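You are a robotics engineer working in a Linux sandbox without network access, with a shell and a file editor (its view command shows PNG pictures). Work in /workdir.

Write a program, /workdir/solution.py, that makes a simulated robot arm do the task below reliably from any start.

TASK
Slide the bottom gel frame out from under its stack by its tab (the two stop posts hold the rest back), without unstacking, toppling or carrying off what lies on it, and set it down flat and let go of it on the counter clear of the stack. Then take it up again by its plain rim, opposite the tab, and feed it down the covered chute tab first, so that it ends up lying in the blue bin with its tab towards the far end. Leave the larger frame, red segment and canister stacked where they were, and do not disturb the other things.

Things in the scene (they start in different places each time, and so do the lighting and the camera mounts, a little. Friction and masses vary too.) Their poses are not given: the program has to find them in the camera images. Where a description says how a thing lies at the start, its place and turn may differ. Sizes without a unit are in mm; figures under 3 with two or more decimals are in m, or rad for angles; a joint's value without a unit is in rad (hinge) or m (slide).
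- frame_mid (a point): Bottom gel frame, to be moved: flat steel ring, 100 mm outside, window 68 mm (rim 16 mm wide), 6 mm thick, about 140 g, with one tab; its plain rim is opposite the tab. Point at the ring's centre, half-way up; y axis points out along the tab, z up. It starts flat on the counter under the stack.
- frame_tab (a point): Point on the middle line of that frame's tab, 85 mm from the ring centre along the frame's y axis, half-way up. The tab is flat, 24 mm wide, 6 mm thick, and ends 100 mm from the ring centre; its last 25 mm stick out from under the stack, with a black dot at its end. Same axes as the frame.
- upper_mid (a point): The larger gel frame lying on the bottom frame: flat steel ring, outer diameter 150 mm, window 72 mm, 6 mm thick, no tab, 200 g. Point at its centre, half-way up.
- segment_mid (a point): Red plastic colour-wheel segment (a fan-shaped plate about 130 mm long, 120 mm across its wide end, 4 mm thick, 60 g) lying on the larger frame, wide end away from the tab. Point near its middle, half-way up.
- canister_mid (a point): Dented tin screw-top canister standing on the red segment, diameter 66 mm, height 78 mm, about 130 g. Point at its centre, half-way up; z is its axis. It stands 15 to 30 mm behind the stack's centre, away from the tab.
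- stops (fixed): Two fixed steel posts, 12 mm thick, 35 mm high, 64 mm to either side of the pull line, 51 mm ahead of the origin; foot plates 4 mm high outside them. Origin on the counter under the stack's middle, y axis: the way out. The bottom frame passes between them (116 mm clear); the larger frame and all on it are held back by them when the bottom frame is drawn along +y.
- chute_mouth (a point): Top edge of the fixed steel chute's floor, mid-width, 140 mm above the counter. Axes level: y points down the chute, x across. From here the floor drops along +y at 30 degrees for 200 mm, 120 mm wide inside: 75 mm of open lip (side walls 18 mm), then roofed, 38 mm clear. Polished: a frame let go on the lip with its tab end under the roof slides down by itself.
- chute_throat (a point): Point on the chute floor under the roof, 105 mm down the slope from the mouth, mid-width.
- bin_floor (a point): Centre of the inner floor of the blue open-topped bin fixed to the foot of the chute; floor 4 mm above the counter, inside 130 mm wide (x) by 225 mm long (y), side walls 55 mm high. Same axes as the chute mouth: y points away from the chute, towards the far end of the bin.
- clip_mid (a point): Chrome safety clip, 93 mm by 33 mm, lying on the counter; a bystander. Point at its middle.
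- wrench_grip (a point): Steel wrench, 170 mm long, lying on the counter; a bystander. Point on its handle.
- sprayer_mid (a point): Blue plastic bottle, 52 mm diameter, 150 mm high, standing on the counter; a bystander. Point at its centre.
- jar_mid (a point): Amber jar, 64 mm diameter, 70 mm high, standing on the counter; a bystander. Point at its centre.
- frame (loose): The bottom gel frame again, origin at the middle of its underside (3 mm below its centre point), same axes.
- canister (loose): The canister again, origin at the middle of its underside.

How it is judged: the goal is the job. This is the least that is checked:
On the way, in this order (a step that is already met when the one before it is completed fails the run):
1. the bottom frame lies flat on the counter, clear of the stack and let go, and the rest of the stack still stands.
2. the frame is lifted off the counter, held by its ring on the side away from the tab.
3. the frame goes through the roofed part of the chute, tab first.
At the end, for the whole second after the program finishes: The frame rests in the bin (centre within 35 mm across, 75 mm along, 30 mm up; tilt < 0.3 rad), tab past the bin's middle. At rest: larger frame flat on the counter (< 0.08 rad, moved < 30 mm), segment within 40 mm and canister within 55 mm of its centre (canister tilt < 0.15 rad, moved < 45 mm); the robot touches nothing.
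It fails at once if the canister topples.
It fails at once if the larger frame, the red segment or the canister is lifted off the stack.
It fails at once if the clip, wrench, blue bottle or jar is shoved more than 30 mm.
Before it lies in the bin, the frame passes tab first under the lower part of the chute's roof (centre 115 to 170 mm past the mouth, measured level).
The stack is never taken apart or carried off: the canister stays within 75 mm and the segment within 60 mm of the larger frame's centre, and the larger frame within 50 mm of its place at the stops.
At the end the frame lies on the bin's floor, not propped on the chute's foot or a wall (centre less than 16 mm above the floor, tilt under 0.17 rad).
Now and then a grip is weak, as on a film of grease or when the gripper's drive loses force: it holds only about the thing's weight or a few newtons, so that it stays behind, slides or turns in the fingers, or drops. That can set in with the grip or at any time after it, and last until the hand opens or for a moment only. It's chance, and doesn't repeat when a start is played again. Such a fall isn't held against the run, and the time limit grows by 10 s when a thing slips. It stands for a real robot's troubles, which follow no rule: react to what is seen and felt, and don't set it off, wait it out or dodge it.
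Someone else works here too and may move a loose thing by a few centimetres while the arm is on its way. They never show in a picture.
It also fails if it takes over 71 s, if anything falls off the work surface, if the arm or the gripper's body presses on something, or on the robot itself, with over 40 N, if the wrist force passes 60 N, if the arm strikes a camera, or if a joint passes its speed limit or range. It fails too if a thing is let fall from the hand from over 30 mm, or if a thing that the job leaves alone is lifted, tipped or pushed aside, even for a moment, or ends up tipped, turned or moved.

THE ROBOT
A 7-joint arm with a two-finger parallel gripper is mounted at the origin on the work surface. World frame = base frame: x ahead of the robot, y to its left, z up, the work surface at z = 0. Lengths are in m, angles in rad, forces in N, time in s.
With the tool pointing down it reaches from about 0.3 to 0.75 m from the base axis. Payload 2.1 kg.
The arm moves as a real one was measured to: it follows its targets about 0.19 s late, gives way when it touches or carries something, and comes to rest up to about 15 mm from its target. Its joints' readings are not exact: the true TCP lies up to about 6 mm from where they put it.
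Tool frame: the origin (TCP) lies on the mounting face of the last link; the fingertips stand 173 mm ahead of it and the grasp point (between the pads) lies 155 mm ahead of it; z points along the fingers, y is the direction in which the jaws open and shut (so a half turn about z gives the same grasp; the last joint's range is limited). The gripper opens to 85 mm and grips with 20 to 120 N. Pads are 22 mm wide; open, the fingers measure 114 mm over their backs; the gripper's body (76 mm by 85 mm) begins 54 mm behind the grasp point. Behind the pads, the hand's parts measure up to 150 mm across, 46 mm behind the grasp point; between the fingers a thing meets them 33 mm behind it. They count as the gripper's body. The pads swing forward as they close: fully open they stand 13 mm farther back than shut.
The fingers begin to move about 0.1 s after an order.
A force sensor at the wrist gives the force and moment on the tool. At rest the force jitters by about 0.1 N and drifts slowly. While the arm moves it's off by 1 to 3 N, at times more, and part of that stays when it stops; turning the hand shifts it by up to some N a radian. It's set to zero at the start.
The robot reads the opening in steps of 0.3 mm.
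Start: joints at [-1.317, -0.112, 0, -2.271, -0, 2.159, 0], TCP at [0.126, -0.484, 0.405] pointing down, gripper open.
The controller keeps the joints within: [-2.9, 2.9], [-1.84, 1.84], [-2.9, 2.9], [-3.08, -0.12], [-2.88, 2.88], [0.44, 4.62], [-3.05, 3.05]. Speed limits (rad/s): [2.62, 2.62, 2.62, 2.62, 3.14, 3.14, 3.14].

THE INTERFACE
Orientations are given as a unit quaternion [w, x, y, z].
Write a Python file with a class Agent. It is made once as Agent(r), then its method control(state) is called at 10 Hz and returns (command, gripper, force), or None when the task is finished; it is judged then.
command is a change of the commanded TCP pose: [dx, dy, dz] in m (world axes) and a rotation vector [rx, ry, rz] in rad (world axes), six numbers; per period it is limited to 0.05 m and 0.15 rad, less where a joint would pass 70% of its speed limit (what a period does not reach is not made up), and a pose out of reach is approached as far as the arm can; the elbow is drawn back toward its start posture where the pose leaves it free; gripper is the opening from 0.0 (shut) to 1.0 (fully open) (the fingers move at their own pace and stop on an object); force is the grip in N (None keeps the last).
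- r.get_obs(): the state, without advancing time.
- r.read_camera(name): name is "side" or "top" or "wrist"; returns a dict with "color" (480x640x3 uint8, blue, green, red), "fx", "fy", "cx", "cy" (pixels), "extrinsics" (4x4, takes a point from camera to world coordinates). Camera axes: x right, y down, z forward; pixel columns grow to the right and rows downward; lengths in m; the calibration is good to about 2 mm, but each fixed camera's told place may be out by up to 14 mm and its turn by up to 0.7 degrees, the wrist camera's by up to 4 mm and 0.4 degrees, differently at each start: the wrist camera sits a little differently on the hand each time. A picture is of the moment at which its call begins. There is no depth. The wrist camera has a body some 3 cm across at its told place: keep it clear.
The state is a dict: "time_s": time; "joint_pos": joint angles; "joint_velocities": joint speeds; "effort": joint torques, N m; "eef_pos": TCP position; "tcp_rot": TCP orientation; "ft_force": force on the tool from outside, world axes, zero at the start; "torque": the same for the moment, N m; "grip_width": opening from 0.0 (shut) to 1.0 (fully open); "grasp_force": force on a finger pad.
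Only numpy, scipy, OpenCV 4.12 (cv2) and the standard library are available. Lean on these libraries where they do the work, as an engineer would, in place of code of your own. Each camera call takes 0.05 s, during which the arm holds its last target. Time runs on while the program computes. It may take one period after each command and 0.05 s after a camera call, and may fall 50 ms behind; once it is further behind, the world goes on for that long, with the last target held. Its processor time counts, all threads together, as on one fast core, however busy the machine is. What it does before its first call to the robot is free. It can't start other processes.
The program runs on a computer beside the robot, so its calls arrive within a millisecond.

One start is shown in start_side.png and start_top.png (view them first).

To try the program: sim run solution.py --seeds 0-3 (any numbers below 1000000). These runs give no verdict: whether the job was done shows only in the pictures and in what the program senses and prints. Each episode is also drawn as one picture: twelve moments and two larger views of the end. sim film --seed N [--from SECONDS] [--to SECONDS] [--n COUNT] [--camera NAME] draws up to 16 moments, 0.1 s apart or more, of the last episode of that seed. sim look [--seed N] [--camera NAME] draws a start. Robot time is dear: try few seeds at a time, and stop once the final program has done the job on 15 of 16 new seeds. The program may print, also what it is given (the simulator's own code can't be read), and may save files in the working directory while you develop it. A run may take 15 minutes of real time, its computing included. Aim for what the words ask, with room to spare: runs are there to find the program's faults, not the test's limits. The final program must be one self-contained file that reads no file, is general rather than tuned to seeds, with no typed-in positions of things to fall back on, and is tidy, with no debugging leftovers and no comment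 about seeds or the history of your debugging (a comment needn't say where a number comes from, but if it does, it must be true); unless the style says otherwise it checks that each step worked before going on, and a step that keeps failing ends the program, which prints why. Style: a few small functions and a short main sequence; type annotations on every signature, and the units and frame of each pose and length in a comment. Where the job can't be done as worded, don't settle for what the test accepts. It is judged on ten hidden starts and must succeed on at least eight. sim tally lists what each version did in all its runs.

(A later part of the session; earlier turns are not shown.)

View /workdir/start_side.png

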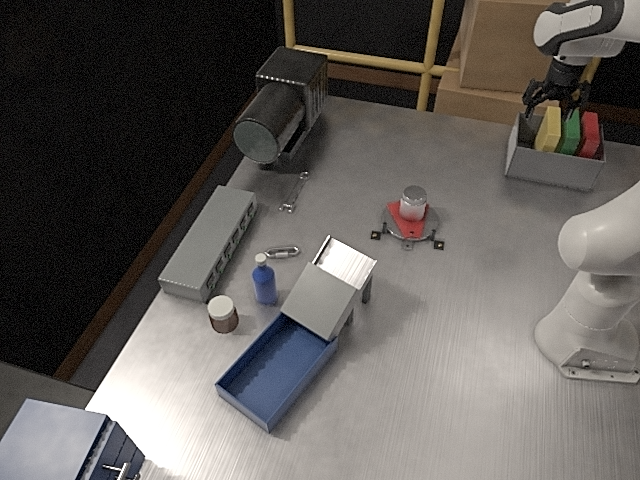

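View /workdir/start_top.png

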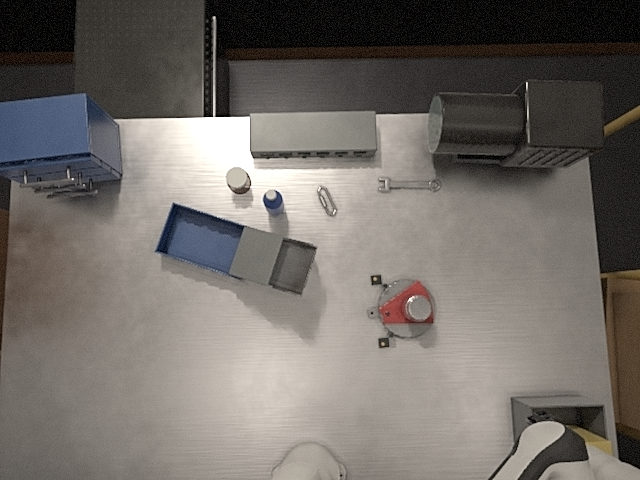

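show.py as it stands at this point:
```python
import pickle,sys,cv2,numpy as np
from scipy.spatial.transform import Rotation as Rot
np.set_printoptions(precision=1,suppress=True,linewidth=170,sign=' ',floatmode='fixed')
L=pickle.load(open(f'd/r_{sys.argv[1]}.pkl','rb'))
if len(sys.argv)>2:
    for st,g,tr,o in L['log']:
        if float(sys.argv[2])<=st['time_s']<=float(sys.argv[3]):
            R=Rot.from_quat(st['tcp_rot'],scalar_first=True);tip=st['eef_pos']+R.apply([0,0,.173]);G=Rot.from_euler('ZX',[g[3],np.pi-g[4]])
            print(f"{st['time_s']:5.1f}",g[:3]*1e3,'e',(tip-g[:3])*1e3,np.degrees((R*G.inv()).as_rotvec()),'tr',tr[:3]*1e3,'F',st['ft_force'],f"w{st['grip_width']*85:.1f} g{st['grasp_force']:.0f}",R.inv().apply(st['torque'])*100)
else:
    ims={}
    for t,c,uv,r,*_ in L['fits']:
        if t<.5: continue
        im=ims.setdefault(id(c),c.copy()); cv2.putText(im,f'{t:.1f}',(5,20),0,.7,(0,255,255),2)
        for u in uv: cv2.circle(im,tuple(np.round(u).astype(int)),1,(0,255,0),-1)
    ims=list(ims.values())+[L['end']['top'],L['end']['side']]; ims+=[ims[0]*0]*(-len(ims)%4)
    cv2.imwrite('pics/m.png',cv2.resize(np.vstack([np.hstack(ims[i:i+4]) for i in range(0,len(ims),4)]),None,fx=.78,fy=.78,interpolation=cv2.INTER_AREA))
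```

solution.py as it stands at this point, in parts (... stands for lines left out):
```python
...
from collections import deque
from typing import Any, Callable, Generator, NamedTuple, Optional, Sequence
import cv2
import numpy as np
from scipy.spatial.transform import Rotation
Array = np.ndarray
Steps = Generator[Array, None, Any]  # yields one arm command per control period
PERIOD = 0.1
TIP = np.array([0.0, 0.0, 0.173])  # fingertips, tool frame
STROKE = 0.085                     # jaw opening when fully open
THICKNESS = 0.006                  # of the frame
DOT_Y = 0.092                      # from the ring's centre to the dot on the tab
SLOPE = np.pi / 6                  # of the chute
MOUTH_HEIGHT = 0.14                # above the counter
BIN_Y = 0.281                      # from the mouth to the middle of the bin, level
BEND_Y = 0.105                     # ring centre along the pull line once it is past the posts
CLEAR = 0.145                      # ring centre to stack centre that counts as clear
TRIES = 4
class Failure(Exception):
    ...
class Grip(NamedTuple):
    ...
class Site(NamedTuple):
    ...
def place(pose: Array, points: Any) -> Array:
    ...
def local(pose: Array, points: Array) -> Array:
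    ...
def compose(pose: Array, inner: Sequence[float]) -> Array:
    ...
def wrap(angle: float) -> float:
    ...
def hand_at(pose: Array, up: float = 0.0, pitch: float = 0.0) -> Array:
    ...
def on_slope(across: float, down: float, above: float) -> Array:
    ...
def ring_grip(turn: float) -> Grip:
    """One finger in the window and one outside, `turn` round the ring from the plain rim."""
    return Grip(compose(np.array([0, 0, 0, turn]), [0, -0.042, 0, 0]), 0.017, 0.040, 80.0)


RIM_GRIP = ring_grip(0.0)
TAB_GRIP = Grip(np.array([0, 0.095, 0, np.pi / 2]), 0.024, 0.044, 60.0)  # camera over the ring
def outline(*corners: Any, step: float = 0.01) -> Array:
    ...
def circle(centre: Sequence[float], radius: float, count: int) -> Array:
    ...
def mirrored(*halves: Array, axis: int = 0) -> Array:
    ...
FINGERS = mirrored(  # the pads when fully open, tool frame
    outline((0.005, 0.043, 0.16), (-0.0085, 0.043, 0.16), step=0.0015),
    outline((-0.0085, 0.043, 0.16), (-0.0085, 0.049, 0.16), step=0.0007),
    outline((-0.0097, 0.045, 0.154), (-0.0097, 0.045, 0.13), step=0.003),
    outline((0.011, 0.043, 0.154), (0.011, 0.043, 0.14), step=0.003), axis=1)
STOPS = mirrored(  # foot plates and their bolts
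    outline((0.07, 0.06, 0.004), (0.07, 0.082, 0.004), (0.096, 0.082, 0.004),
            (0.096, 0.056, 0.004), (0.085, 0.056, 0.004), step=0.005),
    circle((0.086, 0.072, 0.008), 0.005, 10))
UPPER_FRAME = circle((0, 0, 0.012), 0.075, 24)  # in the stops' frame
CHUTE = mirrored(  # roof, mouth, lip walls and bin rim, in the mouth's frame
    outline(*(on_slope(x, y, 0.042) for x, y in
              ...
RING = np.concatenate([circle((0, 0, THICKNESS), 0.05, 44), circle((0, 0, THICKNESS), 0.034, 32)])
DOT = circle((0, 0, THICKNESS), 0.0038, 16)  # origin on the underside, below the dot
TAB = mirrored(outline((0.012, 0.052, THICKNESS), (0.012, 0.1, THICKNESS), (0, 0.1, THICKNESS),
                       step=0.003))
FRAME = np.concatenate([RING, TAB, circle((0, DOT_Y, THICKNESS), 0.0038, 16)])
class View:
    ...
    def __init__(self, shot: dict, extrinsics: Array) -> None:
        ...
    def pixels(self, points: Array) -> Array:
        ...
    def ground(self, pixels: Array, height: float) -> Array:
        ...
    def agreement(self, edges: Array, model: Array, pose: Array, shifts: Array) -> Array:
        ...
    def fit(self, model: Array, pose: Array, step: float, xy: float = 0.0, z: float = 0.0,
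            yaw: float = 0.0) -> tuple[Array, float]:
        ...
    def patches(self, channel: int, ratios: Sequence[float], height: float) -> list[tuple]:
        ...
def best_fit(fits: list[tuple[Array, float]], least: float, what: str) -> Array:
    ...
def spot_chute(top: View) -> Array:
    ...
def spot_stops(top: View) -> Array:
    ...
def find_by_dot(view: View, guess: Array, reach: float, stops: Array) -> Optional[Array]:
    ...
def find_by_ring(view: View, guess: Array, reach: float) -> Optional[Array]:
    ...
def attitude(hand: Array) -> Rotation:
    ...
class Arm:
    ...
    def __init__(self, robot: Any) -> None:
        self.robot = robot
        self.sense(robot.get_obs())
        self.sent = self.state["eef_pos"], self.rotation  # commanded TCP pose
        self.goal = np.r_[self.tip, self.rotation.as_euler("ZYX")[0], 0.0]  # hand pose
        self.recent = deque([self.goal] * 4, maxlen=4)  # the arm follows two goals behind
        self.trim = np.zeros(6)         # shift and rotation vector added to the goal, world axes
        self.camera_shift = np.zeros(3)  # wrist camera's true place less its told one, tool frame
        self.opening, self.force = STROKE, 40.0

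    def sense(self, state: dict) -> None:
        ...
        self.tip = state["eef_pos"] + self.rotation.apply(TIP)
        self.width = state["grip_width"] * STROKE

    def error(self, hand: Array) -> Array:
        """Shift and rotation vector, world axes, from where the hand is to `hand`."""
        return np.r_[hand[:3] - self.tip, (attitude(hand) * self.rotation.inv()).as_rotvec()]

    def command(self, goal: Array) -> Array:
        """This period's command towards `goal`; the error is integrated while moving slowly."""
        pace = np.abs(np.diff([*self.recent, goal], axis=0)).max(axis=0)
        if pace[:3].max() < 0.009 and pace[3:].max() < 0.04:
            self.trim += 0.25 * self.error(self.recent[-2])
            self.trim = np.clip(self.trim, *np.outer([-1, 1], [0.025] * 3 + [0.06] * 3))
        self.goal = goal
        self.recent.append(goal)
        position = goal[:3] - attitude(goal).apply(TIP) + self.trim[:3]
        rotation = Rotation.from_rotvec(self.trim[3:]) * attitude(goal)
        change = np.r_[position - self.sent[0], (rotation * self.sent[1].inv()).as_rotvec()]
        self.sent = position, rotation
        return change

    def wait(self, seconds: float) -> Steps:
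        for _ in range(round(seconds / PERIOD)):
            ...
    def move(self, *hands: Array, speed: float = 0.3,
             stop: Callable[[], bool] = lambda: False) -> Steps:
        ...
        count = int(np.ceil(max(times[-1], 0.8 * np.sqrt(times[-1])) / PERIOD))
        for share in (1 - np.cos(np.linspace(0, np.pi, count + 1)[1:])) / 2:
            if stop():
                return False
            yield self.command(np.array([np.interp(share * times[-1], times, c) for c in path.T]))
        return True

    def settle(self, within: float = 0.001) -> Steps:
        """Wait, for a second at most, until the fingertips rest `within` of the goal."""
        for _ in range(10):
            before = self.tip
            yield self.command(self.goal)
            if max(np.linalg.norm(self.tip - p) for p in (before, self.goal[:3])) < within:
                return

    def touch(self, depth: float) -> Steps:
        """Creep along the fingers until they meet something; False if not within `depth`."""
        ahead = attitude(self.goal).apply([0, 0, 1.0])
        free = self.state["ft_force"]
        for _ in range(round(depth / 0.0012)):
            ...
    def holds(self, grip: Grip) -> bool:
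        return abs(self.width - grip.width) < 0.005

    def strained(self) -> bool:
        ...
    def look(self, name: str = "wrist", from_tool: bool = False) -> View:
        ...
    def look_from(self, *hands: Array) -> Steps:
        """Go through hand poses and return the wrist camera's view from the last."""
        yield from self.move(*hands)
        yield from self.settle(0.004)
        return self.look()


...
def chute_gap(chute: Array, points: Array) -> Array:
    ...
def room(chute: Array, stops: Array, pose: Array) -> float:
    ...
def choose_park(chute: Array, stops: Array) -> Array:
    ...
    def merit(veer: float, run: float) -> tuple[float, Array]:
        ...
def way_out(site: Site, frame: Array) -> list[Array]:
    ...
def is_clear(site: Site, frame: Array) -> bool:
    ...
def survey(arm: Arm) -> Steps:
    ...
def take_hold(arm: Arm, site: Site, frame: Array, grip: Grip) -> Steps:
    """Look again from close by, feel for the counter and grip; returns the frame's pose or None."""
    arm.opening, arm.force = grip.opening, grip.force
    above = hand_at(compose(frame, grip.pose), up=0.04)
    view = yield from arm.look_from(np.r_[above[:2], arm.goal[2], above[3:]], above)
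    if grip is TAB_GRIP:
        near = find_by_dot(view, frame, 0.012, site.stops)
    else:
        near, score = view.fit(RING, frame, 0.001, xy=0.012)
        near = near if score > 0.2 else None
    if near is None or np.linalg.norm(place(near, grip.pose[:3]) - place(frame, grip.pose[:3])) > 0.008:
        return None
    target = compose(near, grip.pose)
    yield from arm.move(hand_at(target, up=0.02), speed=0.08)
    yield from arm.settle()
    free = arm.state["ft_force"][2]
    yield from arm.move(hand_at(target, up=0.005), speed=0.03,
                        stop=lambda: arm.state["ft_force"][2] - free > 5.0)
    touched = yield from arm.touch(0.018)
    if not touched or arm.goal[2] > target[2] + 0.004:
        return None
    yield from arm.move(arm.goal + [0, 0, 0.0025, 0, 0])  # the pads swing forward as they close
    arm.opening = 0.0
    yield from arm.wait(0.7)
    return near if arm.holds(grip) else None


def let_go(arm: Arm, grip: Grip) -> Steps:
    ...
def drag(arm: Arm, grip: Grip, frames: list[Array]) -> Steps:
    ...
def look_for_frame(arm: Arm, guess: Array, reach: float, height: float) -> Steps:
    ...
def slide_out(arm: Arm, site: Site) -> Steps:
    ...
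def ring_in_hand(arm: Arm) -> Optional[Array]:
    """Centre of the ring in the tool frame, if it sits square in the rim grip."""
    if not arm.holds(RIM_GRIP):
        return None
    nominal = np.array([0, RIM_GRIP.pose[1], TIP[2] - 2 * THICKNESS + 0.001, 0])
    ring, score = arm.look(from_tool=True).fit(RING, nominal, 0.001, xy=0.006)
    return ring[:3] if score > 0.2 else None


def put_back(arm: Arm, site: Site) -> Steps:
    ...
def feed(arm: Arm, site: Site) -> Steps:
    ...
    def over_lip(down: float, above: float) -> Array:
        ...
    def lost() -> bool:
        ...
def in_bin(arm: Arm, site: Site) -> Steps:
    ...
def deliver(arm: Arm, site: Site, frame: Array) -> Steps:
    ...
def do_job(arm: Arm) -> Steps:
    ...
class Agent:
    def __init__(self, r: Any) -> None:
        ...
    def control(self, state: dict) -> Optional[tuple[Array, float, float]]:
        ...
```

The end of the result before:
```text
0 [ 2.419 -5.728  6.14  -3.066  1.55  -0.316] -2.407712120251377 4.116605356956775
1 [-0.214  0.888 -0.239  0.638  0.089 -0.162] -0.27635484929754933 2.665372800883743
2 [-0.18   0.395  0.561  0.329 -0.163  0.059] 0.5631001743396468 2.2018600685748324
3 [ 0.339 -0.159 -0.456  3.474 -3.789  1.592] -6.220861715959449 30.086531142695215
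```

```bash
cd /workdir; python3 - <<'E'
s=open('solution.py').read()
a=s.index('    def command(');b=s.index('        change = np.r_[position')
s=s[:a]+'''    def command(self, goal: Array) -> Array:
        """This period's command towards `goal`, with PI feedback on the error beyond the lag."""
        error = self.error(np.array([0.25, 0.45, 0.3, 0.0]) @ self.recent)
        error = np.clip(error, -ERROR_LIMIT, ERROR_LIMIT)
        self.trim = np.clip(self.trim + 0.2 * error, -3 * ERROR_LIMIT, 3 * ERROR_LIMIT)
        offset = self.trim + 0.5 * error
        self.goal = goal
        self.recent.append(goal)
        position = goal[:3] - attitude(goal).apply(TIP) + offset[:3]
        rotation = Rotation.from_rotvec(offset[3:]) * attitude(goal)
'''+s[b:]
s=s.replace("TRIES = 4\n","ERROR_LIMIT = np.array([0.008] * 3 + [0.02] * 3)  # most shift and turn that is fed back\nTRIES = 4\n")
s=s.replace("# the arm follows two goals behind","# goals that the arm is still following")
s=s.replace("        return abs(self.width - grip.width) < 0.005","        return -0.0075 < self.width - grip.width < 0.004  # squeezing lowers the reading")
s=s.replace("0.017, 0.040, 80.0)","0.017, 0.040, 60.0)")
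s=s.replace('''    def settle(self, within: float = 0.001) -> Steps:
        """Wait, for a second at most, until the fingertips rest `within` of the goal."""
        for _ in range(10):
            before = self.tip
            yield self.command(self.goal)
            if max(np.linalg.norm(self.tip - p) for p in (before, self.goal[:3])) < within:
                return
''','''    def settle(self, within: float) -> Steps:
        """Wait, for a second at most, until the fingertips are `within` of the goal in x and y."""
        for _ in range(10):
            yield self.command(self.goal)
            if np.linalg.norm((self.tip - self.goal[:3])[:2]) < within:
                return
''').replace("        yield from self.settle(0.004)\n","        yield from self.wait(0.4)\n")
s=s.replace('''    yield from arm.move(hand_at(target, up=0.02), speed=0.08)
    yield from arm.settle()
''','''    yield from arm.move(hand_at(target, up=0.022), speed=0.05)
    yield from arm.settle(0.002)
''')
s=s.replace("TIP[2] - 2 * THICKNESS + 0.001","TIP[2] - 2 * THICKNESS + 0.001")
open('solution.py','w').write(s)
E
cat solution.py hooks.py > dev.py; sim run dev.py --seeds 0-0;  python3 show.py 5715; python3 show.py 5715 6 45 | awk 'NR%2' | cut -c1-150
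```

View /workdir/pics/m.png

```text
seed 0: ran (33.22 s, 0.33 s of it while the program computed)
  peaks (forces smoothed over 0.04 s; joint_speed as a share of its limit): {'wrist_N': 9.15, 'joint_speed': 0.68}
  printed:
        2.9 fit FINGERS [ 0.0014 -0.0009 -0.0011  0.    ] 0.85 d [ 1.4 -0.9 -1.1  0. ]
        3.3 fit CHUTE [ 0.5685 -0.0478  0.1378 -0.2043] 0.72 d [ -4.  -10.5  -2.3   2.9]
        5.8 fit STOPS [ 0.4694 -0.3242  0.     -0.3129] 0.9 d [ 1.5 -9.4  0.  30.7]
        5.8 fit STOPS [ 0.4694 -0.3242  0.     -0.3129] 0.9 d [0. 0. 0. 0.]
        6.4 fit DOT [ 0.4959 -0.2364  0.     -0.3129] 0.95 d [-1.8  0.3  0.   0. ]
        6.4 fit 22 [ 0.4959 -0.2364  0.     -0.3129] 0.35 d [0. 0. 0. 0.]
        7.3 fit DOT [ 0.4956 -0.234   0.     -0.3129] 0.96 d [-0.3  2.4  0.   0. ]
        7.3 fit 23 [ 0.4956 -0.234   0.     -0.3321] 0.44 d [  0.    0.    0.  -19.2]
        9.7 touch True [ 0.4972 -0.2312 -0.0004]
       19.3 fit RING [ 0.4431 -0.1603  0.      0.6871] 0.69 d [ 0.  -4.5  0.   0. ]
       19.3 fit 56 [ 0.4431 -0.1603  0.      0.6871] 0.7 d [0. 0. 0. 0.]
       19.3 fit FRAME [ 0.4436 -0.1603  0.      0.6922] 0.7 d [0.5 0.  0.  5.1]
       20.4 fit RING [ 0.4426 -0.1601  0.      0.6922] 0.49 d [-1.   0.3  0.   0. ]
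       22.5 touch True [ 0.4692 -0.1922  0.0001]
       24.0 fit RING [-0.0008 -0.041   0.162   0.    ] 0.34 d [-0.8  1.   0.   0. ]
       26.9 fit RING [-0.0013 -0.042   0.162   0.    ] 0.39 d [-1.2  0.   0.   0. ]
       29.4 touch True [ 0.5732 -0.0439  0.1438]
       31.7 fit RING [ 0.6295  0.2319  0.0018 -0.2043] 0.92 d [4.  4.5 0.  0. ]
       31.7 fit 56 [ 0.6295  0.2319  0.0018 -0.2102] 0.88 d [ 0.   0.   0.  -5.9]
       31.7 fit FRAME [ 0.63    0.2319  0.0018 -0.202 ] 0.9 d [0.5 0.  0.  8.2]
    [ 0.63    0.2319  0.0018 -0.202 ] [ 0.0035  0.2863 -0.136 ] 0.002313534001158829
    done: the frame lies in the bin
    record 5715
seed 0 drawn, picture: /workdir/pics/film_19_0.png
1 run
  6.0 [ 498.6 -233.8  110.0] e [ 5.1  5.1  1.2] [ 0.1 -0.8 -1.4] tr [ 0.7 -0.5  4.2] F [-0.7 -0.9  0.2] w44.0 g0 [  9.5 -10.6  -1.2]
  6.2 [ 498.6 -233.8  110.0] e [ 3.0  1.1  1.0] [-0.0 -0.7 -0.5] tr [-0.9  0.1  3.7] F [-1.1 -2.0  0.2] w44.0 g0 [  8.1 -13.9  -1.7]
  6.4 [ 498.6 -233.8  110.0] e [ 1.3 -0.8  0.4] [-0.0 -0.6 -0.2] tr [-1.8  0.1  3.4] F [-1.0 -1.4 -0.4] w44.0 g0 [  9.0 -13.0  -0.9]
  6.7 [ 496.8 -233.5   75.9] e [ 1.0 -0.4 32.7] [ 0.0 -0.4  0.0] tr [-2.3  0.5  3.3] F [-0.2 -1.6  1.2] w44.0 g0 [  3.1 -12.5  -1.3]
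  6.9 [ 496.8 -233.5   40.0] e [-5.4  2.3 44.5] [ 0.2  0.3  0.2] tr [-1.5  0.2  1.9] F [-0.1 -1.7  2.5] w44.0 g0 [  8.9 -11.8  -1.3]
  7.1 [ 496.8 -233.5   40.0] e [-6.9  2.8  3.2] [ 0.5  0.6  0.3] tr [ 0.8 -0.8 -1.3] F [-1.0 -1.4 -0.6] w44.0 g0 [  8.3 -13.9  -1.4]
  7.3 [ 496.8 -233.5   40.0] e [-3.9  1.2 -9.1] [ 0.4  0.5  0.3] tr [ 3.5 -1.9  0.1] F [-0.9 -1.6 -1.5] w44.0 g0 [  7.3 -13.4  -1.5]
  7.5 [ 496.7 -232.7   33.8] e [ 6.2 -4.1  4.4] [-0.1 -0.5  0.8] tr [ 3.6 -1.7  2.5] F [-0.2 -1.3  0.3] w44.0 g0 [  2.8 -11.5  -0.8]
  7.7 [ 496.6 -231.3   23.7] e [ 3.1 -3.7 12.1] [-0.1 -0.1  1.1] tr [ 1.2 -0.4  2.6] F [-1.0 -1.0 -0.4] w44.0 g0 [  4.3 -11.9  -1.9]
  7.9 [ 496.6 -231.1   22.0] e [-3.4  0.4  6.7] [ 0.2  0.5  0.6] tr [ 0.9  0.2  1.3] F [-1.2 -0.3  0.6] w44.0 g0 [  9.6 -10.8  -2.5]
  8.1 [ 496.6 -231.1   22.0] e [-2.0  0.9  1.4] [ 0.0  0.2  0.3] tr [ 2.1 -0.1 -0.2] F [-1.0 -1.2  0.1] w44.0 g0 [  5.7 -13.3  -0.5]
  8.3 [ 496.6 -231.1   21.2] e [-1.8  0.3  0.5] [-0.1  0.1  0.2] tr [ 2.9 -0.4 -0.5] F [-0.8 -1.8  0.2] w44.0 g0 [  7.9 -11.9  -2.2]
  8.5 [ 496.6 -231.1   15.4] e [-1.8  0.0  6.2] [-0.1  0.1  0.2] tr [ 3.6 -0.5 -0.4] F [-0.9 -1.2  0.1] w44.0 g0 [  7.8 -11.4  -2.1]
  8.7 [ 496.6 -231.1    8.2] e [-1.4  0.4  9.9] [-0.1  0.0  0.2] tr [ 4.3 -0.5 -1.1] F [-0.1 -1.3  0.6] w44.0 g0 [  7.4 -12.0  -1.5]
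  8.9 [ 496.6 -231.1    5.0] e [-1.7  1.0  4.2] [-0.1  0.1  0.1] tr [ 4.8 -0.8 -2.2] F [-1.3 -1.5  0.3] w44.0 g0 [  7.2 -12.4  -0.5]
  9.1 [ 496.6 -231.1    2.6] e [-1.2  0.3  0.6] [-0.0  0.2  0.1] tr [ 5.5 -1.1 -2.2] F [-0.7 -1.5  0.1] w44.0 g0 [  6.3 -12.3  -2.9]
  9.3 [ 496.6 -231.1    0.2] e [ 0.3 -0.5  2.3] [-0.1  0.1  0.1] tr [ 5.8 -1.2 -1.6] F [-0.6 -1.3  0.1] w44.0 g0 [  7.1 -10.7  -2.5]
  9.5 [ 496.6 -231.1   -2.2] e [ 0.6 -0.3  4.0] [-0.1  0.0  0.1] tr [ 5.6 -1.0 -1.9] F [-0.7 -1.3 -0.0] w44.0 g0 [  6.2 -12.5  -1.6]
  9.7 [ 496.6 -231.1   -4.6] e [ 0.6 -0.1  4.2] [-0.1 -0.0  0.1] tr [ 5.4 -0.9 -2.5] F [-4.9  0.6  7.5] w44.0 g4 [103.9   4.5  -3.5]
  9.9 [ 496.6 -231.1    2.1] e [ 0.6 -0.1 -2.5] [-0.1 -0.0  0.1] tr [ 5.2 -0.9 -2.5] F [-4.2  0.3  4.7] w44.0 g2 [105.3   1.4  -2.4]
 10.1 [ 496.6 -231.1    2.1] e [ 4.5 -1.7 -0.1] [-0.3 -0.5  0.1] tr [ 4.4 -0.6 -2.3] F [-0.3 -1.0 -1.5] w21.3 g59 [11.7 -7.0  2.6]
 10.3 [ 496.6 -231.1    2.1] e [ 4.3 -1.7 -0.2] [-0.3 -0.4  0.0] tr [ 2.7  0.1 -2.2] F [-0.5 -1.0  1.8] w21.3 g59 [ 5.5 -4.0  1.4]
 10.5 [ 496.6 -231.1    2.1] e [ 4.3 -1.7 -0.3] [-0.3 -0.4  0.0] tr [ 0.9  0.8 -2.1] F [ 0.1 -1.3  2.1] w21.3 g59 [-11.1  -5.5   2.6]
 10.7 [ 497.0 -230.3    2.1] e [ 3.8 -2.5 -0.3] [-0.3 -0.4 -0.0] tr [-0.8  1.4 -2.0] F [ 0.4 -1.6  2.7] w21.3 g59 [-20.6  -8.0   1.9]
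 10.9 [ 498.2 -227.7    2.1] e [ 2.6 -5.0 -0.3] [-0.3 -0.4 -0.2] tr [-2.4  2.2 -1.9] F [ 0.2 -2.6  3.5] w21.3 g60 [-26.1 -37.7  -0.5]
 11.1 [ 500.2 -223.5    2.1] e [ 0.3 -8.5 -0.3] [-0.3 -0.4 -0.3] tr [-3.8  3.4 -1.7] F [-0.7 -4.2  3.8] w21.3 g60 [-22.4 -76.6  -5.2]
 11.3 [ 503.0 -217.8    2.1] e [ -2.5 -10.2  -0.3] [-0.3 -0.3 -0.4] tr [-4.5  5.3 -1.6] F [-1.9 -4.8  3.9] w21.3 g60 [-12.0 -95.5  -1.9]
 11.5 [ 506.2 -210.3    2.1] e [ -4.2 -10.9  -0.3] [-0.2 -0.2 -0.4] tr [-4.4  7.0 -1.5] F [-2.3 -5.8  3.3] w21.3 g60 [  -0.1 -132.9   -0.7]
 11.7 [ 509.2 -201.2    2.1] e [ -4.4 -12.5  -0.3] [-0.2 -0.2 -0.3] tr [-3.8  8.5 -1.3] F [-2.2 -6.5  4.8] w21.3 g60 [   2.9 -143.9    2.0]
 11.9 [ 512.6 -190.6    2.1] e [ -4.2 -13.4  -0.3] [-0.2 -0.2 -0.2] tr [-3.3  9.9 -1.2] F [-1.8 -6.9  4.3] w21.3 g61 [   0.8 -151.0    1.0]
 12.1 [ 516.4 -178.9    2.1] e [ -3.9 -13.4  -0.3] [-0.2 -0.2 -0.1] tr [-3.0 11.1 -1.1] F [-1.5 -6.1  3.8] w21.3 g61 [  -5.6 -137.1    0.4]
 12.3 [ 520.5 -166.2    2.1] e [ -3.8 -13.0  -0.3] [-0.2 -0.2 -0.0] tr [-3.0 11.8 -0.9] F [-2.0 -5.3  3.8] w21.3 g61 [  -9.5 -139.9    2.3]
 12.5 [ 524.9 -152.6    2.1] e [ -4.3 -14.4  -0.3] [-0.2 -0.1 -0.1] tr [-3.0 12.0 -0.8] F [-2.3 -5.0  3.8] w21.3 g61 [ -10.1 -145.9    2.9]
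 12.7 [ 529.5 -138.4    2.1] e [ -4.9 -15.5  -0.3] [-0.2 -0.2 -0.1] tr [-3.0 12.6 -0.7] F [-2.1 -6.4  4.2] w21.3 g61 [ -14.8 -146.3    2.7]
 12.9 [ 520.9 -130.3    2.1] e [ 7.6 -8.0 -0.3] [-0.0 -0.1 -3.5] tr [-2.8 13.1 -0.6] F [-1.2 -6.7  3.8] w21.3 g61 [ -29.1 -148.0    5.7]
 13.1 [ 506.2 -125.0    2.1] e [18.2 -0.7 -0.3] [ 0.3  0.2 -6.4] tr [-3.1 12.7 -0.4] F [ 0.9 -4.1  4.1] w21.3 g60 [-79.8 -75.5  -1.4]
 13.3 [ 491.5 -119.8    2.1] e [18.9  2.3 -0.2] [ 0.5  0.7 -6.5] tr [-4.9 10.5 -0.3] F [ 2.4 -3.5  2.7] w21.3 g59 [-77.4 -48.3  -6.0]
 13.5 [ 477.1 -114.6    2.1] e [17.7  0.3 -0.3] [ 0.3  0.4 -5.9] tr [-6.6  7.6 -0.3] F [ 1.3 -1.4  1.9] w21.3 g59 [-84.4 -31.8  -6.8]
 13.7 [ 463.0 -109.5    2.1] e [16.2 -2.7 -0.4] [ 0.2  0.2 -5.6] tr [-7.9  5.8 -0.1] F [ 1.1 -2.4  2.2] w21.3 g60 [-81.3 -52.2  -7.7]
 13.9 [ 449.6 -104.7    2.1] e [14.1 -3.9 -0.5] [ 0.2  0.3 -5.5] tr [-8.8  5.1  0.1] F [ 1.3 -4.1  2.4] w21.3 g59 [-64.9 -66.7  -2.6]
 14.1 [ 437.0 -100.2    2.1] e [13.2 -3.0 -0.5] [ 0.1  0.2 -4.8] tr [-9.1  4.8  0.3] F [ 2.7 -2.8  1.7] w21.3 g59 [-78.1 -77.0 -17.7]
 14.3 [425.4 -96.0   2.1] e [12.5 -1.9 -0.6] [ 0.2  0.2 -4.5] tr [-9.5  4.1  0.5] F [ 2.1 -1.8  2.0] w21.3 g60 [-55.8 -51.3  -4.3]
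 14.5 [415.0 -92.3   2.1] e [ 8.9 -1.3 -0.5] [ 0.2  0.4 -4.2] tr [-9.8  3.2  0.7] F [ 2.0 -1.6  2.4] w21.3 g59 [-41.1 -43.3  -3.4]
 14.7 [405.9 -89.0   2.1] e [ 6.6 -2.2 -0.5] [ 0.1  0.4 -3.7] tr [-9.1  2.4  0.9] F [ 1.1 -3.0  1.9] w21.3 g59 [-26.8 -45.5  -0.1]
 14.9 [398.3 -86.3   2.1] e [ 6.0 -2.7 -0.6] [ 0.1  0.3 -3.1] tr [-8.2  2.1  1.1] F [ 1.2 -3.2  1.0] w21.3 g59 [-17.1 -50.5   0.8]
 15.1 [392.3 -84.1   2.1] e [ 5.1 -2.1 -0.6] [ 0.1  0.3 -2.4] tr [-7.7  2.1  1.3] F [ 0.8 -2.1  1.4] w21.3 g59 [-13.3 -47.7   0.8]
 15.3 [387.9 -82.5   2.1] e [ 3.2 -1.7 -0.6] [ 0.0  0.3 -1.7] tr [-7.3  2.1  1.6] F [ 0.5 -1.9  0.6] w21.3 g59 [-11.9 -41.8   0.4]
 15.5 [385.2 -81.6   2.1] e [ 1.0 -1.6 -0.6] [-0.0  0.3 -1.0] tr [-6.8  2.2  1.8] F [ 0.7 -2.1  0.8] w21.3 g59 [ -9.4 -36.9   1.1]
 15.7 [384.3 -81.3   2.1] e [-0.8 -1.3 -0.6] [-0.0  0.3 -0.3] tr [-6.1  2.5  2.0] F [ 1.3 -1.9  0.9] w21.3 g59 [ -5.7 -33.1   0.8]
 15.9 [384.3 -81.3   2.1] e [-1.5 -1.1 -0.6] [-0.0  0.2  0.1] tr [-5.4  2.9  2.3] F [ 0.6 -2.2  0.5] w21.3 g59 [  9.5 -34.5   1.5]
 16.1 [384.3 -81.3   2.1] e [-2.1  0.0 -0.9] [-0.0  0.3  0.3] tr [-4.8  3.3  2.5] F [ 0.3 -1.6 -0.1] w34.5 g0 [12.8 -9.0 -1.7]
 16.3 [384.3 -81.3   2.1] e [-2.5  2.4 -1.2] [-0.0  0.4  0.6] tr [-3.8  3.0  2.9] F [ 0.2 -1.5  0.0] w44.0 g0 [10.4 -6.9  0.0]
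 16.5 [384.3 -81.3  17.7] e [ -1.6   1.6 -15.8] [-0.0  0.2  0.3] tr [-2.9  2.0  3.4] F [-0.2 -1.1 -0.3] w44.0 g0 [14.4 -6.0 -2.1]
 16.7 [384.3 -81.3  42.8] e [  4.0  -1.1 -29.2] [-0.1 -0.7 -0.0] tr [-2.8  1.6  4.3] F [ 0.0 -0.4 -0.9] w44.0 g0 [13.6 -8.1 -1.2]
 16.9 [384.3 -81.3  50.6] e [  4.6  -2.4 -12.3] [-0.3 -0.5  0.0] tr [-4.6  2.3  6.6] F [ 1.0 -1.9 -0.1] w44.0 g0 [ 11.6 -10.1  -2.4]
 17.1 [384.3 -81.3  77.7] e [  0.5   0.2 -20.5] [-0.4 -0.4  0.1] tr [-6.1  3.0  6.9] F [-0.4 -0.8  1.5] w44.0 g0 [12.7 -6.9 -1.2]
 17.3 [386.9 -83.4 110.0] e [ -6.3   3.2 -32.1] [-0.3  0.2  3.1] tr [-5.9  2.8  5.4] F [-1.1 -0.8 -0.7] w44.0 g0 [13.6 -3.4 -2.2]
 17.5 [396.6 -91.5 110.0] e [-11.0   7.4  -3.1] [-0.3 -0.6 10.9] tr [-4.4  2.6  6.8] F [ 0.1  0.1 -1.1] w44.0 g0 [13.9 -6.9 -1.9]
 17.7 [ 408.0 -101.0  110.0] e [-14.5  12.9   8.2] [-0.4 -1.1 14.3] tr [-3.7  2.2  6.0] F [-1.5 -1.4  0.3] w44.0 g0 [12.3 -5.0 -1.7]
 17.9 [ 420.3 -111.3  110.0] e [-19.9  13.5   6.3] [-0.1 -0.8 15.1] tr [-1.8  0.6  2.8] F [-0.7  0.0  0.5] w44.0 g0 [14.4 -9.6 -2.7]
 18.1 [ 432.3 -121.3  110.0] e [-17.7  11.6   1.4] [ 0.3 -0.6 14.4] tr [ 1.4 -0.6  0.8] F [-1.3 -1.9 -0.9] w44.0 g0 [ 10.5 -14.5  -0.6]
 18.3 [ 443.0 -130.2  110.0] e [-11.3  11.1  -0.5] [ 0.5 -0.5 12.9] tr [ 3.3 -1.3  0.5] F [ 0.2 -0.8  1.3] w44.0 g0 [  5.5 -14.1  -2.3]
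 18.5 [ 451.4 -137.1  110.0] e [-8.1  9.6  0.2] [ 0.3 -0.3 10.4] tr [ 3.4 -2.4  0.7] F [-1.1 -1.5 -0.3] w44.0 g0 [  4.3 -12.1  -1.3]
 18.7 [ 456.7 -141.6  110.0] e [-6.4  5.4  0.9] [ 0.2 -0.3  6.8] tr [ 3.4 -3.3  0.5] F [-0.8 -0.9  0.1] w44.0 g0 [  3.0 -13.8  -1.8]
 18.9 [ 458.5 -143.1  110.0] e [-3.1  1.4  0.3] [ 0.2 -0.2  2.6] tr [ 3.9 -3.5  0.2] F [-0.4 -1.1 -0.0] w44.0 g0 [  2.3 -11.6  -0.7]
 19.1 [ 458.5 -143.1  110.0] e [-0.4 -0.5 -0.8] [ 0.2 -0.1  0.2] tr [ 4.3 -3.3  0.2] F [-1.2 -1.4  0.2] w44.0 g0 [  1.7 -10.7  -0.9]
 19.3 [ 458.5 -143.1  110.0] e [-0.0 -1.0 -0.8] [ 0.2 -0.0 -0.3] tr [ 4.4 -3.1  0.5] F [-1.0 -0.9 -0.1] w44.0 g0 [  4.0 -10.6  -1.8]
 19.6 [ 465.6 -172.5  110.0] e [-6.8 25.9 -0.1] [ 0.0 -0.0 -0.6] tr [ 4.4 -2.6  0.8] F [-1.0 -0.2 -0.2] w40.1 g0 [11.6 -8.5 -0.6]
 19.8 [ 470.4 -192.6   70.2] e [-5.7 23.3 41.2] [-0.3 -0.3 -1.0] tr [ 4.6 -2.5  0.5] F [-0.5 -0.7  1.4] w40.1 g0 [ 2.3 -7.3 -1.5]
 20.0 [ 470.4 -192.6   40.0] e [-6.3  1.0 40.7] [ 0.1  0.7 -1.0] tr [ 5.6 -4.1 -1.9] F [-1.0 -3.1  0.4] w40.1 g0 [ -3.8 -15.8  -0.4]
 20.2 [ 470.4 -192.6   40.0] e [-5.0 -1.2 -3.2] [ 0.5  1.5 -0.5] tr [ 8.1 -4.1 -4.4] F [-1.3 -1.9 -0.9] w40.1 g0 [  2.1 -10.5  -0.9]
 20.4 [ 470.4 -192.6   40.0] e [  1.8  -3.2 -11.2] [ 0.3  1.1 -0.3] tr [ 9.5 -3.4 -1.8] F [-0.7 -1.0 -0.3] w40.1 g0 [  2.4 -11.6  -1.1]
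 20.6 [ 470.0 -192.6   33.8] e [ 9.4 -4.7  3.1] [-0.1  0.2 -0.1] tr [ 7.7 -1.9  0.9] F [-0.6 -1.2 -0.1] w40.1 g0 [ 1.4 -8.9 -1.5]
 20.8 [ 469.5 -192.4   23.7] e [ 5.8 -3.0 10.6] [ 0.0  0.5 -0.1] tr [ 4.5 -0.1  1.6] F [-1.4 -1.3  0.0] w40.1 g0 [  2.1 -10.5  -1.3]
 21.0 [ 469.4 -192.4   22.0] e [-0.4 -0.4  5.8] [ 0.0  0.5 -0.1] tr [ 3.1  0.7  0.8] F [-1.5 -0.7 -0.1] w40.1 g0 [  5.3 -11.1  -1.1]
 21.2 [ 469.4 -192.4   18.8] e [-0.3 -0.3  4.9] [-0.1  0.2 -0.1] tr [ 3.3  0.8 -0.5] F [-0.3 -1.2  0.2] w40.1 g0 [  2.6 -10.5  -0.8]
 21.4 [ 469.4 -192.4   11.6] e [-0.2 -0.3  7.8] [-0.1  0.1 -0.1] tr [ 3.4  1.0 -1.1] F [-0.8 -0.6  0.2] w40.1 g0 [  3.8 -11.5  -2.3]
 21.6 [ 469.4 -192.4    5.8] e [-0.7  0.1  7.1] [-0.1  0.1 -0.0] tr [ 3.6  1.0 -1.6] F [-0.7 -0.8  0.0] w40.1 g0 [  2.1 -10.7  -1.2]
 21.8 [ 469.4 -192.4    3.8] e [-1.4  0.6  2.6] [-0.0  0.1  0.0] tr [ 3.9  1.0 -2.1] F [-0.2 -0.9 -0.3] w40.1 g0 [  2.5 -11.8  -1.1]
 22.0 [ 469.4 -192.4    1.4] e [-1.5  0.6  2.0] [-0.0  0.1  0.0] tr [ 4.5  0.7 -2.0] F [-1.1 -0.8  0.0] w40.1 g0 [  4.4 -10.8  -1.4]
 22.2 [ 469.4 -192.4   -1.0] e [-0.6  0.3  3.4] [-0.1  0.0  0.0] tr [ 5.0  0.5 -2.0] F [-0.9 -0.9  0.1] w40.1 g0 [  3.4 -10.8  -1.2]
 22.4 [ 469.4 -192.4   -3.4] e [-0.4  0.3  3.5] [-0.1  0.0  0.0] tr [ 5.2  0.4 -2.5] F [-1.4 -0.6  2.9] w40.1 g2 [  0.2 -17.7  -0.6]
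 22.6 [ 469.4 -192.4    2.6] e [-0.2  0.2 -2.5] [-0.1 -0.0  0.0] tr [ 5.3  0.3 -2.7] F [-6.1  0.4  7.8] w39.8 g4 [108.9 -92.9   5.2]
 22.8 [ 469.4 -192.4    2.6] e [ 1.9 -1.0 -1.3] [-0.2 -0.3  0.0] tr [ 5.4  0.2 -2.6] F [-1.1 -0.7  1.6] w26.7 g2 [  2.8 -25.7  -3.4]
 23.0 [ 469.4 -192.4    2.6] e [ 3.3 -1.4 -0.5] [-0.2 -0.4  0.1] tr [ 4.4  0.7 -2.3] F [-1.2 -0.9  0.6] w12.6 g60 [  4.9 -17.0  -2.2]
 23.2 [ 469.4 -192.4    2.6] e [ 3.3 -1.4 -0.5] [-0.2 -0.4  0.1] tr [ 3.1  1.3 -2.1] F [-1.1 -0.9  0.4] w12.6 g60 [ -0.5 -12.4  -1.5]
 23.4 [ 469.4 -192.4    4.1] e [ 3.3 -1.4 -2.0] [-0.2 -0.4  0.1] tr [ 1.7  1.8 -1.9] F [-0.5 -1.2  0.7] w12.6 g60 [-9.0 -8.3 -1.2]
 23.6 [ 469.4 -192.4   12.4] e [  3.3  -1.4 -10.3] [-0.2 -0.4  0.1] tr [ 0.4  2.4 -1.6] F [-0.6 -1.2  0.3] w12.6 g60 [-7.3 -8.3 -1.2]
 23.8 [ 469.4 -192.4   17.6] e [  2.6  -1.1 -14.3] [-0.2 -0.3  0.1] tr [-0.8  2.9  0.1] F [-0.2 -0.9 -1.5] w12.6 g60 [ -2.9 -12.3  -1.3]
 24.0 [ 469.4 -192.4   17.6] e [ 1.8 -0.9 -7.0] [-0.2 -0.1  0.1] tr [-1.8  3.4  3.3] F [-1.4 -0.4 -1.7] w12.6 g60 [ -2.8 -12.7  -1.2]
 24.3 [ 469.4 -192.4   25.9] e [ 1.0 -0.7 -7.8] [-0.2 -0.2  0.1] tr [-2.4  3.7  5.0] F [-0.7 -1.0 -1.0] w12.6 g60 [ -4.5 -11.9  -1.8]
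 24.5 [ 469.4 -192.4   50.3] e [ -0.1  -0.3 -26.1] [-0.1  0.1  0.1] tr [-2.7  4.0  5.2] F [-1.5 -1.2 -1.8] w12.6 g60 [ -3.9 -11.7  -1.7]
 24.7 [ 469.4 -192.4   88.8] e [ -0.3  -0.5 -43.3] [-0.1  0.3  0.1] tr [-2.6  4.1  7.0] F [-1.5 -0.5 -1.8] w12.6 g60 [ -5.0 -11.8  -1.2]
 24.9 [ 469.4 -192.4  138.7] e [  0.5  -1.2 -49.8] [-0.2  0.2  0.1] tr [-2.6  4.3  9.3] F [-1.1 -0.0 -1.2] w12.6 g60 [ -4.4 -11.5  -0.3]
 25.1 [ 469.4 -192.4  196.2] e [  0.7  -1.2 -51.5] [-0.4  0.0  0.0] tr [-2.9  4.9  9.3] F [ 0.4 -1.1 -1.6] w12.6 g60 [ -5.1 -11.3  -1.1]
 25.3 [ 482.2 -179.3  221.7] e [-13.0 -12.4 -21.3] [ 3.0  2.2  7.3] tr [-3.0  5.2  7.6] F [-1.3 -2.9  0.8] w12.6 g60 [ -0.1 -26.6  -3.5]
 25.5 [ 503.9 -157.2  221.7] e [-22.8 -20.3   7.1] [  7.0   3.0  11.8] tr [-3.0  5.2  5.8] F [-0.7 -2.0 -0.6] w12.6 g60 [  0.3 -21.5  -1.8]
 25.7 [ 523.5 -137.2  221.7] e [-26.3 -12.7   4.0] [  7.1   3.3  12.2] tr [-1.8  4.2  3.0] F [-2.1 -0.1 -0.6] w12.6 g60 [24.5 -3.5 -2.8]
 25.9 [ 539.7 -120.8  221.7] e [-23.4  -7.5  -2.4] [  5.8   0.8  10.5] tr [ 1.3  1.2  2.1] F [-1.3 -0.4 -1.8] w12.6 g60 [50.9 -3.8 -2.0]
 26.1 [ 551.2 -109.0  221.7] e [-16.4  -8.5  -2.6] [ 4.7 -0.9  7.5] tr [ 3.9 -1.7  3.3] F [-1.4 -0.9 -0.6] w12.6 g60 [61.2 -6.3 -1.2]
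 26.3 [ 557.2 -103.0  221.7] e [-9.0 -7.8  0.6] [ 2.9 -0.7  4.0] tr [ 5.7 -2.3  4.0] F [-1.5 -0.3 -1.0] w12.6 g60 [66.1 -4.4 -1.4]
 26.5 [ 557.7 -103.1  219.1] e [-0.2  0.9  1.8] [ 1.1 -0.3  1.0] tr [ 6.6 -1.9  3.8] F [-0.3 -0.1 -1.3] w12.6 g60 [78.3 -3.6 -1.9]
 26.7 [ 556.6 -108.7  203.6] e [  3.0   5.2  11.9] [ 0.4 -0.1 -0.1] tr [ 6.0 -2.5  4.4] F [-0.7  1.0 -1.1] w12.6 g60 [81.3 -0.7 -1.9]
 26.9 [ 555.9 -112.2  194.1] e [ 0.3 -1.4 13.8] [-0.1  0.7 -0.9] tr [ 5.4 -2.0  4.6] F [-1.7 -0.5 -1.4] w12.6 g60 [73.0 -4.1 -1.0]
 27.1 [ 557.0 -106.6  190.5] e [-0.6 -7.8  6.0] [-0.2  0.8 -0.7] tr [ 5.6  0.1  3.3] F [-0.6 -0.5 -1.7] w12.6 g60 [74.6 -2.4 -1.6]
 27.3 [560.1 -91.7 180.7] e [  0.0 -13.0  10.3] [-0.1  0.3 -0.3] tr [ 5.1  0.7  2.7] F [-0.3  0.2 -1.6] w12.6 g60 [76.1 -3.5 -1.4]
 27.5 [564.2 -72.1 167.9] e [ -2.7 -18.1  14.7] [-0.2  0.2 -0.1] tr [ 4.1  0.3  2.1] F [-0.0 -0.2 -0.9] w12.6 g60 [73.1 -5.1 -2.3]
 27.7 [567.9 -54.1 156.1] e [ -5.7 -17.8  12.3] [-0.2  0.2  0.0] tr [ 3.9  0.1  1.2] F [-1.4  0.0 -1.9] w12.6 g60 [76.2 -4.0 -2.8]
 27.9 [570.1 -43.5 149.1] e [ -6.2 -10.9   5.4] [-0.4  0.2  0.2] tr [ 5.1  0.2  1.2] F [-0.6 -0.9 -2.1] w12.6 g60 [83.2 -6.6 -1.0]
 28.1 [570.4 -42.0 148.1] e [-1.0 -3.1  0.7] [-0.6 -0.0  0.4] tr [ 6.4  0.3  1.8] F [-0.6  0.6 -1.5] w12.6 g60 [85.8 -5.2 -2.1]
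 28.3 [570.4 -42.0 148.1] e [ 1.8 -2.8  0.7] [-0.8 -0.2  0.2] tr [ 6.2  0.9  1.9] F [-0.9 -0.3 -1.3] w12.6 g60 [78.6 -3.8 -1.9]
 28.5 [570.4 -42.0 148.1] e [ 0.8 -1.8  0.2] [-0.6 -0.2 -0.2] tr [ 5.6  2.0  1.7] F [-1.0 -0.7 -1.6] w12.6 g60 [76.4 -5.1 -1.6]
 28.7 [570.2 -43.2 146.1] e [ 1.1  1.5  2.0] [-0.4 -0.2 -0.3] tr [ 5.3  2.5  1.6] F [-0.9 -0.0 -1.3] w12.6 g60 [79.3 -6.1 -0.9]
 28.9 [569.9 -44.4 144.0] e [ 2.1  1.8  3.2] [-0.4 -0.4 -0.4] tr [ 4.9  2.2  1.4] F [-0.7 -0.2 -1.3] w12.6 g60 [78.8 -5.4 -2.9]
 29.1 [569.7 -45.6 141.9] e [ 2.7  1.1  2.8] [-0.3 -0.4 -0.5] tr [ 4.1  2.1  1.0] F [-0.5  0.2  0.2] w12.6 g60 [76.6 -6.2 -2.4]
 29.3 [569.4 -46.7 139.8] e [ 3.6  2.7  4.1] [-0.2 -0.4 -0.2] tr [ 3.0  1.9  0.6] F [-0.6  0.4  1.5] w12.6 g61 [66.2 -1.4 -0.8]
 29.5 [570.0 -44.2 144.3] e [ 3.3  0.3 -0.6] [-0.2 -0.4 -0.1] tr [ 1.6  1.6  0.2] F [-0.6  1.3  2.9] w12.6 g61 [55.4  1.7 -0.4]
 29.7 [570.0 -44.2 144.3] e [ 1.5  1.1 -1.8] [ 0.0 -0.1 -0.1] tr [ 0.5  1.4  0.6] F [-0.7  0.2 -0.7] w30.0 g0 [79.6 -1.7 -1.3]
 29.9 [572.0 -34.3 161.8] e [ -0.8  -8.0 -19.2] [ 0.1 -0.0 -0.1] tr [-0.0  0.9  1.4] F [-0.4 -0.0 -1.4] w30.0 g0 [78.0 -1.7 -2.2]
 30.1 [572.1 -33.8 201.8] e [  2.5  -1.9 -46.5] [ 0.3 -0.5  0.3] tr [-0.6  0.6  3.3] F [-1.6 -0.3 -0.3] w30.0 g0 [72.7 -6.7 -2.1]
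 30.3 [572.0 -34.2 222.0] e [  3.7   0.2 -23.6] [-0.0 -0.6  0.2] tr [-1.9  0.6  6.5] F [-0.5 -0.2  0.4] w30.0 g0 [62.7 -5.0 -2.8]
 30.5 [574.1 -26.7 241.8] e [ -2.1  -7.0 -10.9] [-0.6 -0.7  0.2] tr [-3.0  0.6  6.2] F [-1.0 -0.8  1.0] w43.1 g0 [57.7 -8.4 -2.0]
 30.7 [ 593.7   42.4  241.8] e [-21.7 -61.1  -2.8] [-6.2  1.0 -0.2] tr [-2.6  0.4  3.4] F [-3.1 -0.8 -0.6] w72.2 g0 [46.8 -5.3 -2.6]
 30.9 [ 618.0  127.8  241.8] e [-32.0 -83.8   1.3] [-8.9  1.8 -0.3] tr [-0.3  0.4  3.6] F [-0.6 -2.2  0.2] w85.1 g0 [38.8 -7.9 -1.7]
 31.1 [ 637.6  196.9  241.8] e [-29.6 -68.1   6.7] [-8.2  2.0  0.5] tr [ 2.9  0.8  2.4] F [-1.5 -0.1  0.2] w85.1 g0 [31.3 -6.2 -1.5]
 31.3 [ 645.1  223.3  241.8] e [-16.1 -29.2   2.2] [-4.1  1.6  0.9] tr [ 6.1  0.7 -0.1] F [-0.3  0.4  0.8] w85.1 g0 [24.0 -4.6 -0.9]
 31.5 [ 645.1  223.3  241.8] e [-1.2 -6.5 -5.7] [-1.0  1.0  0.5] tr [ 8.6  1.6 -0.0] F [-0.5 -0.5 -0.1] w85.1 g0 [ 3.1  1.6 -0.9]
 31.7 [ 645.1  223.3  241.8] e [ 4.2 -1.9 -2.9] [-0.2  0.6  0.2] tr [ 8.3  3.3  2.3] F [-1.1  0.2  0.4] w85.1 g0 [ 3.9 -3.6 -1.4]
```

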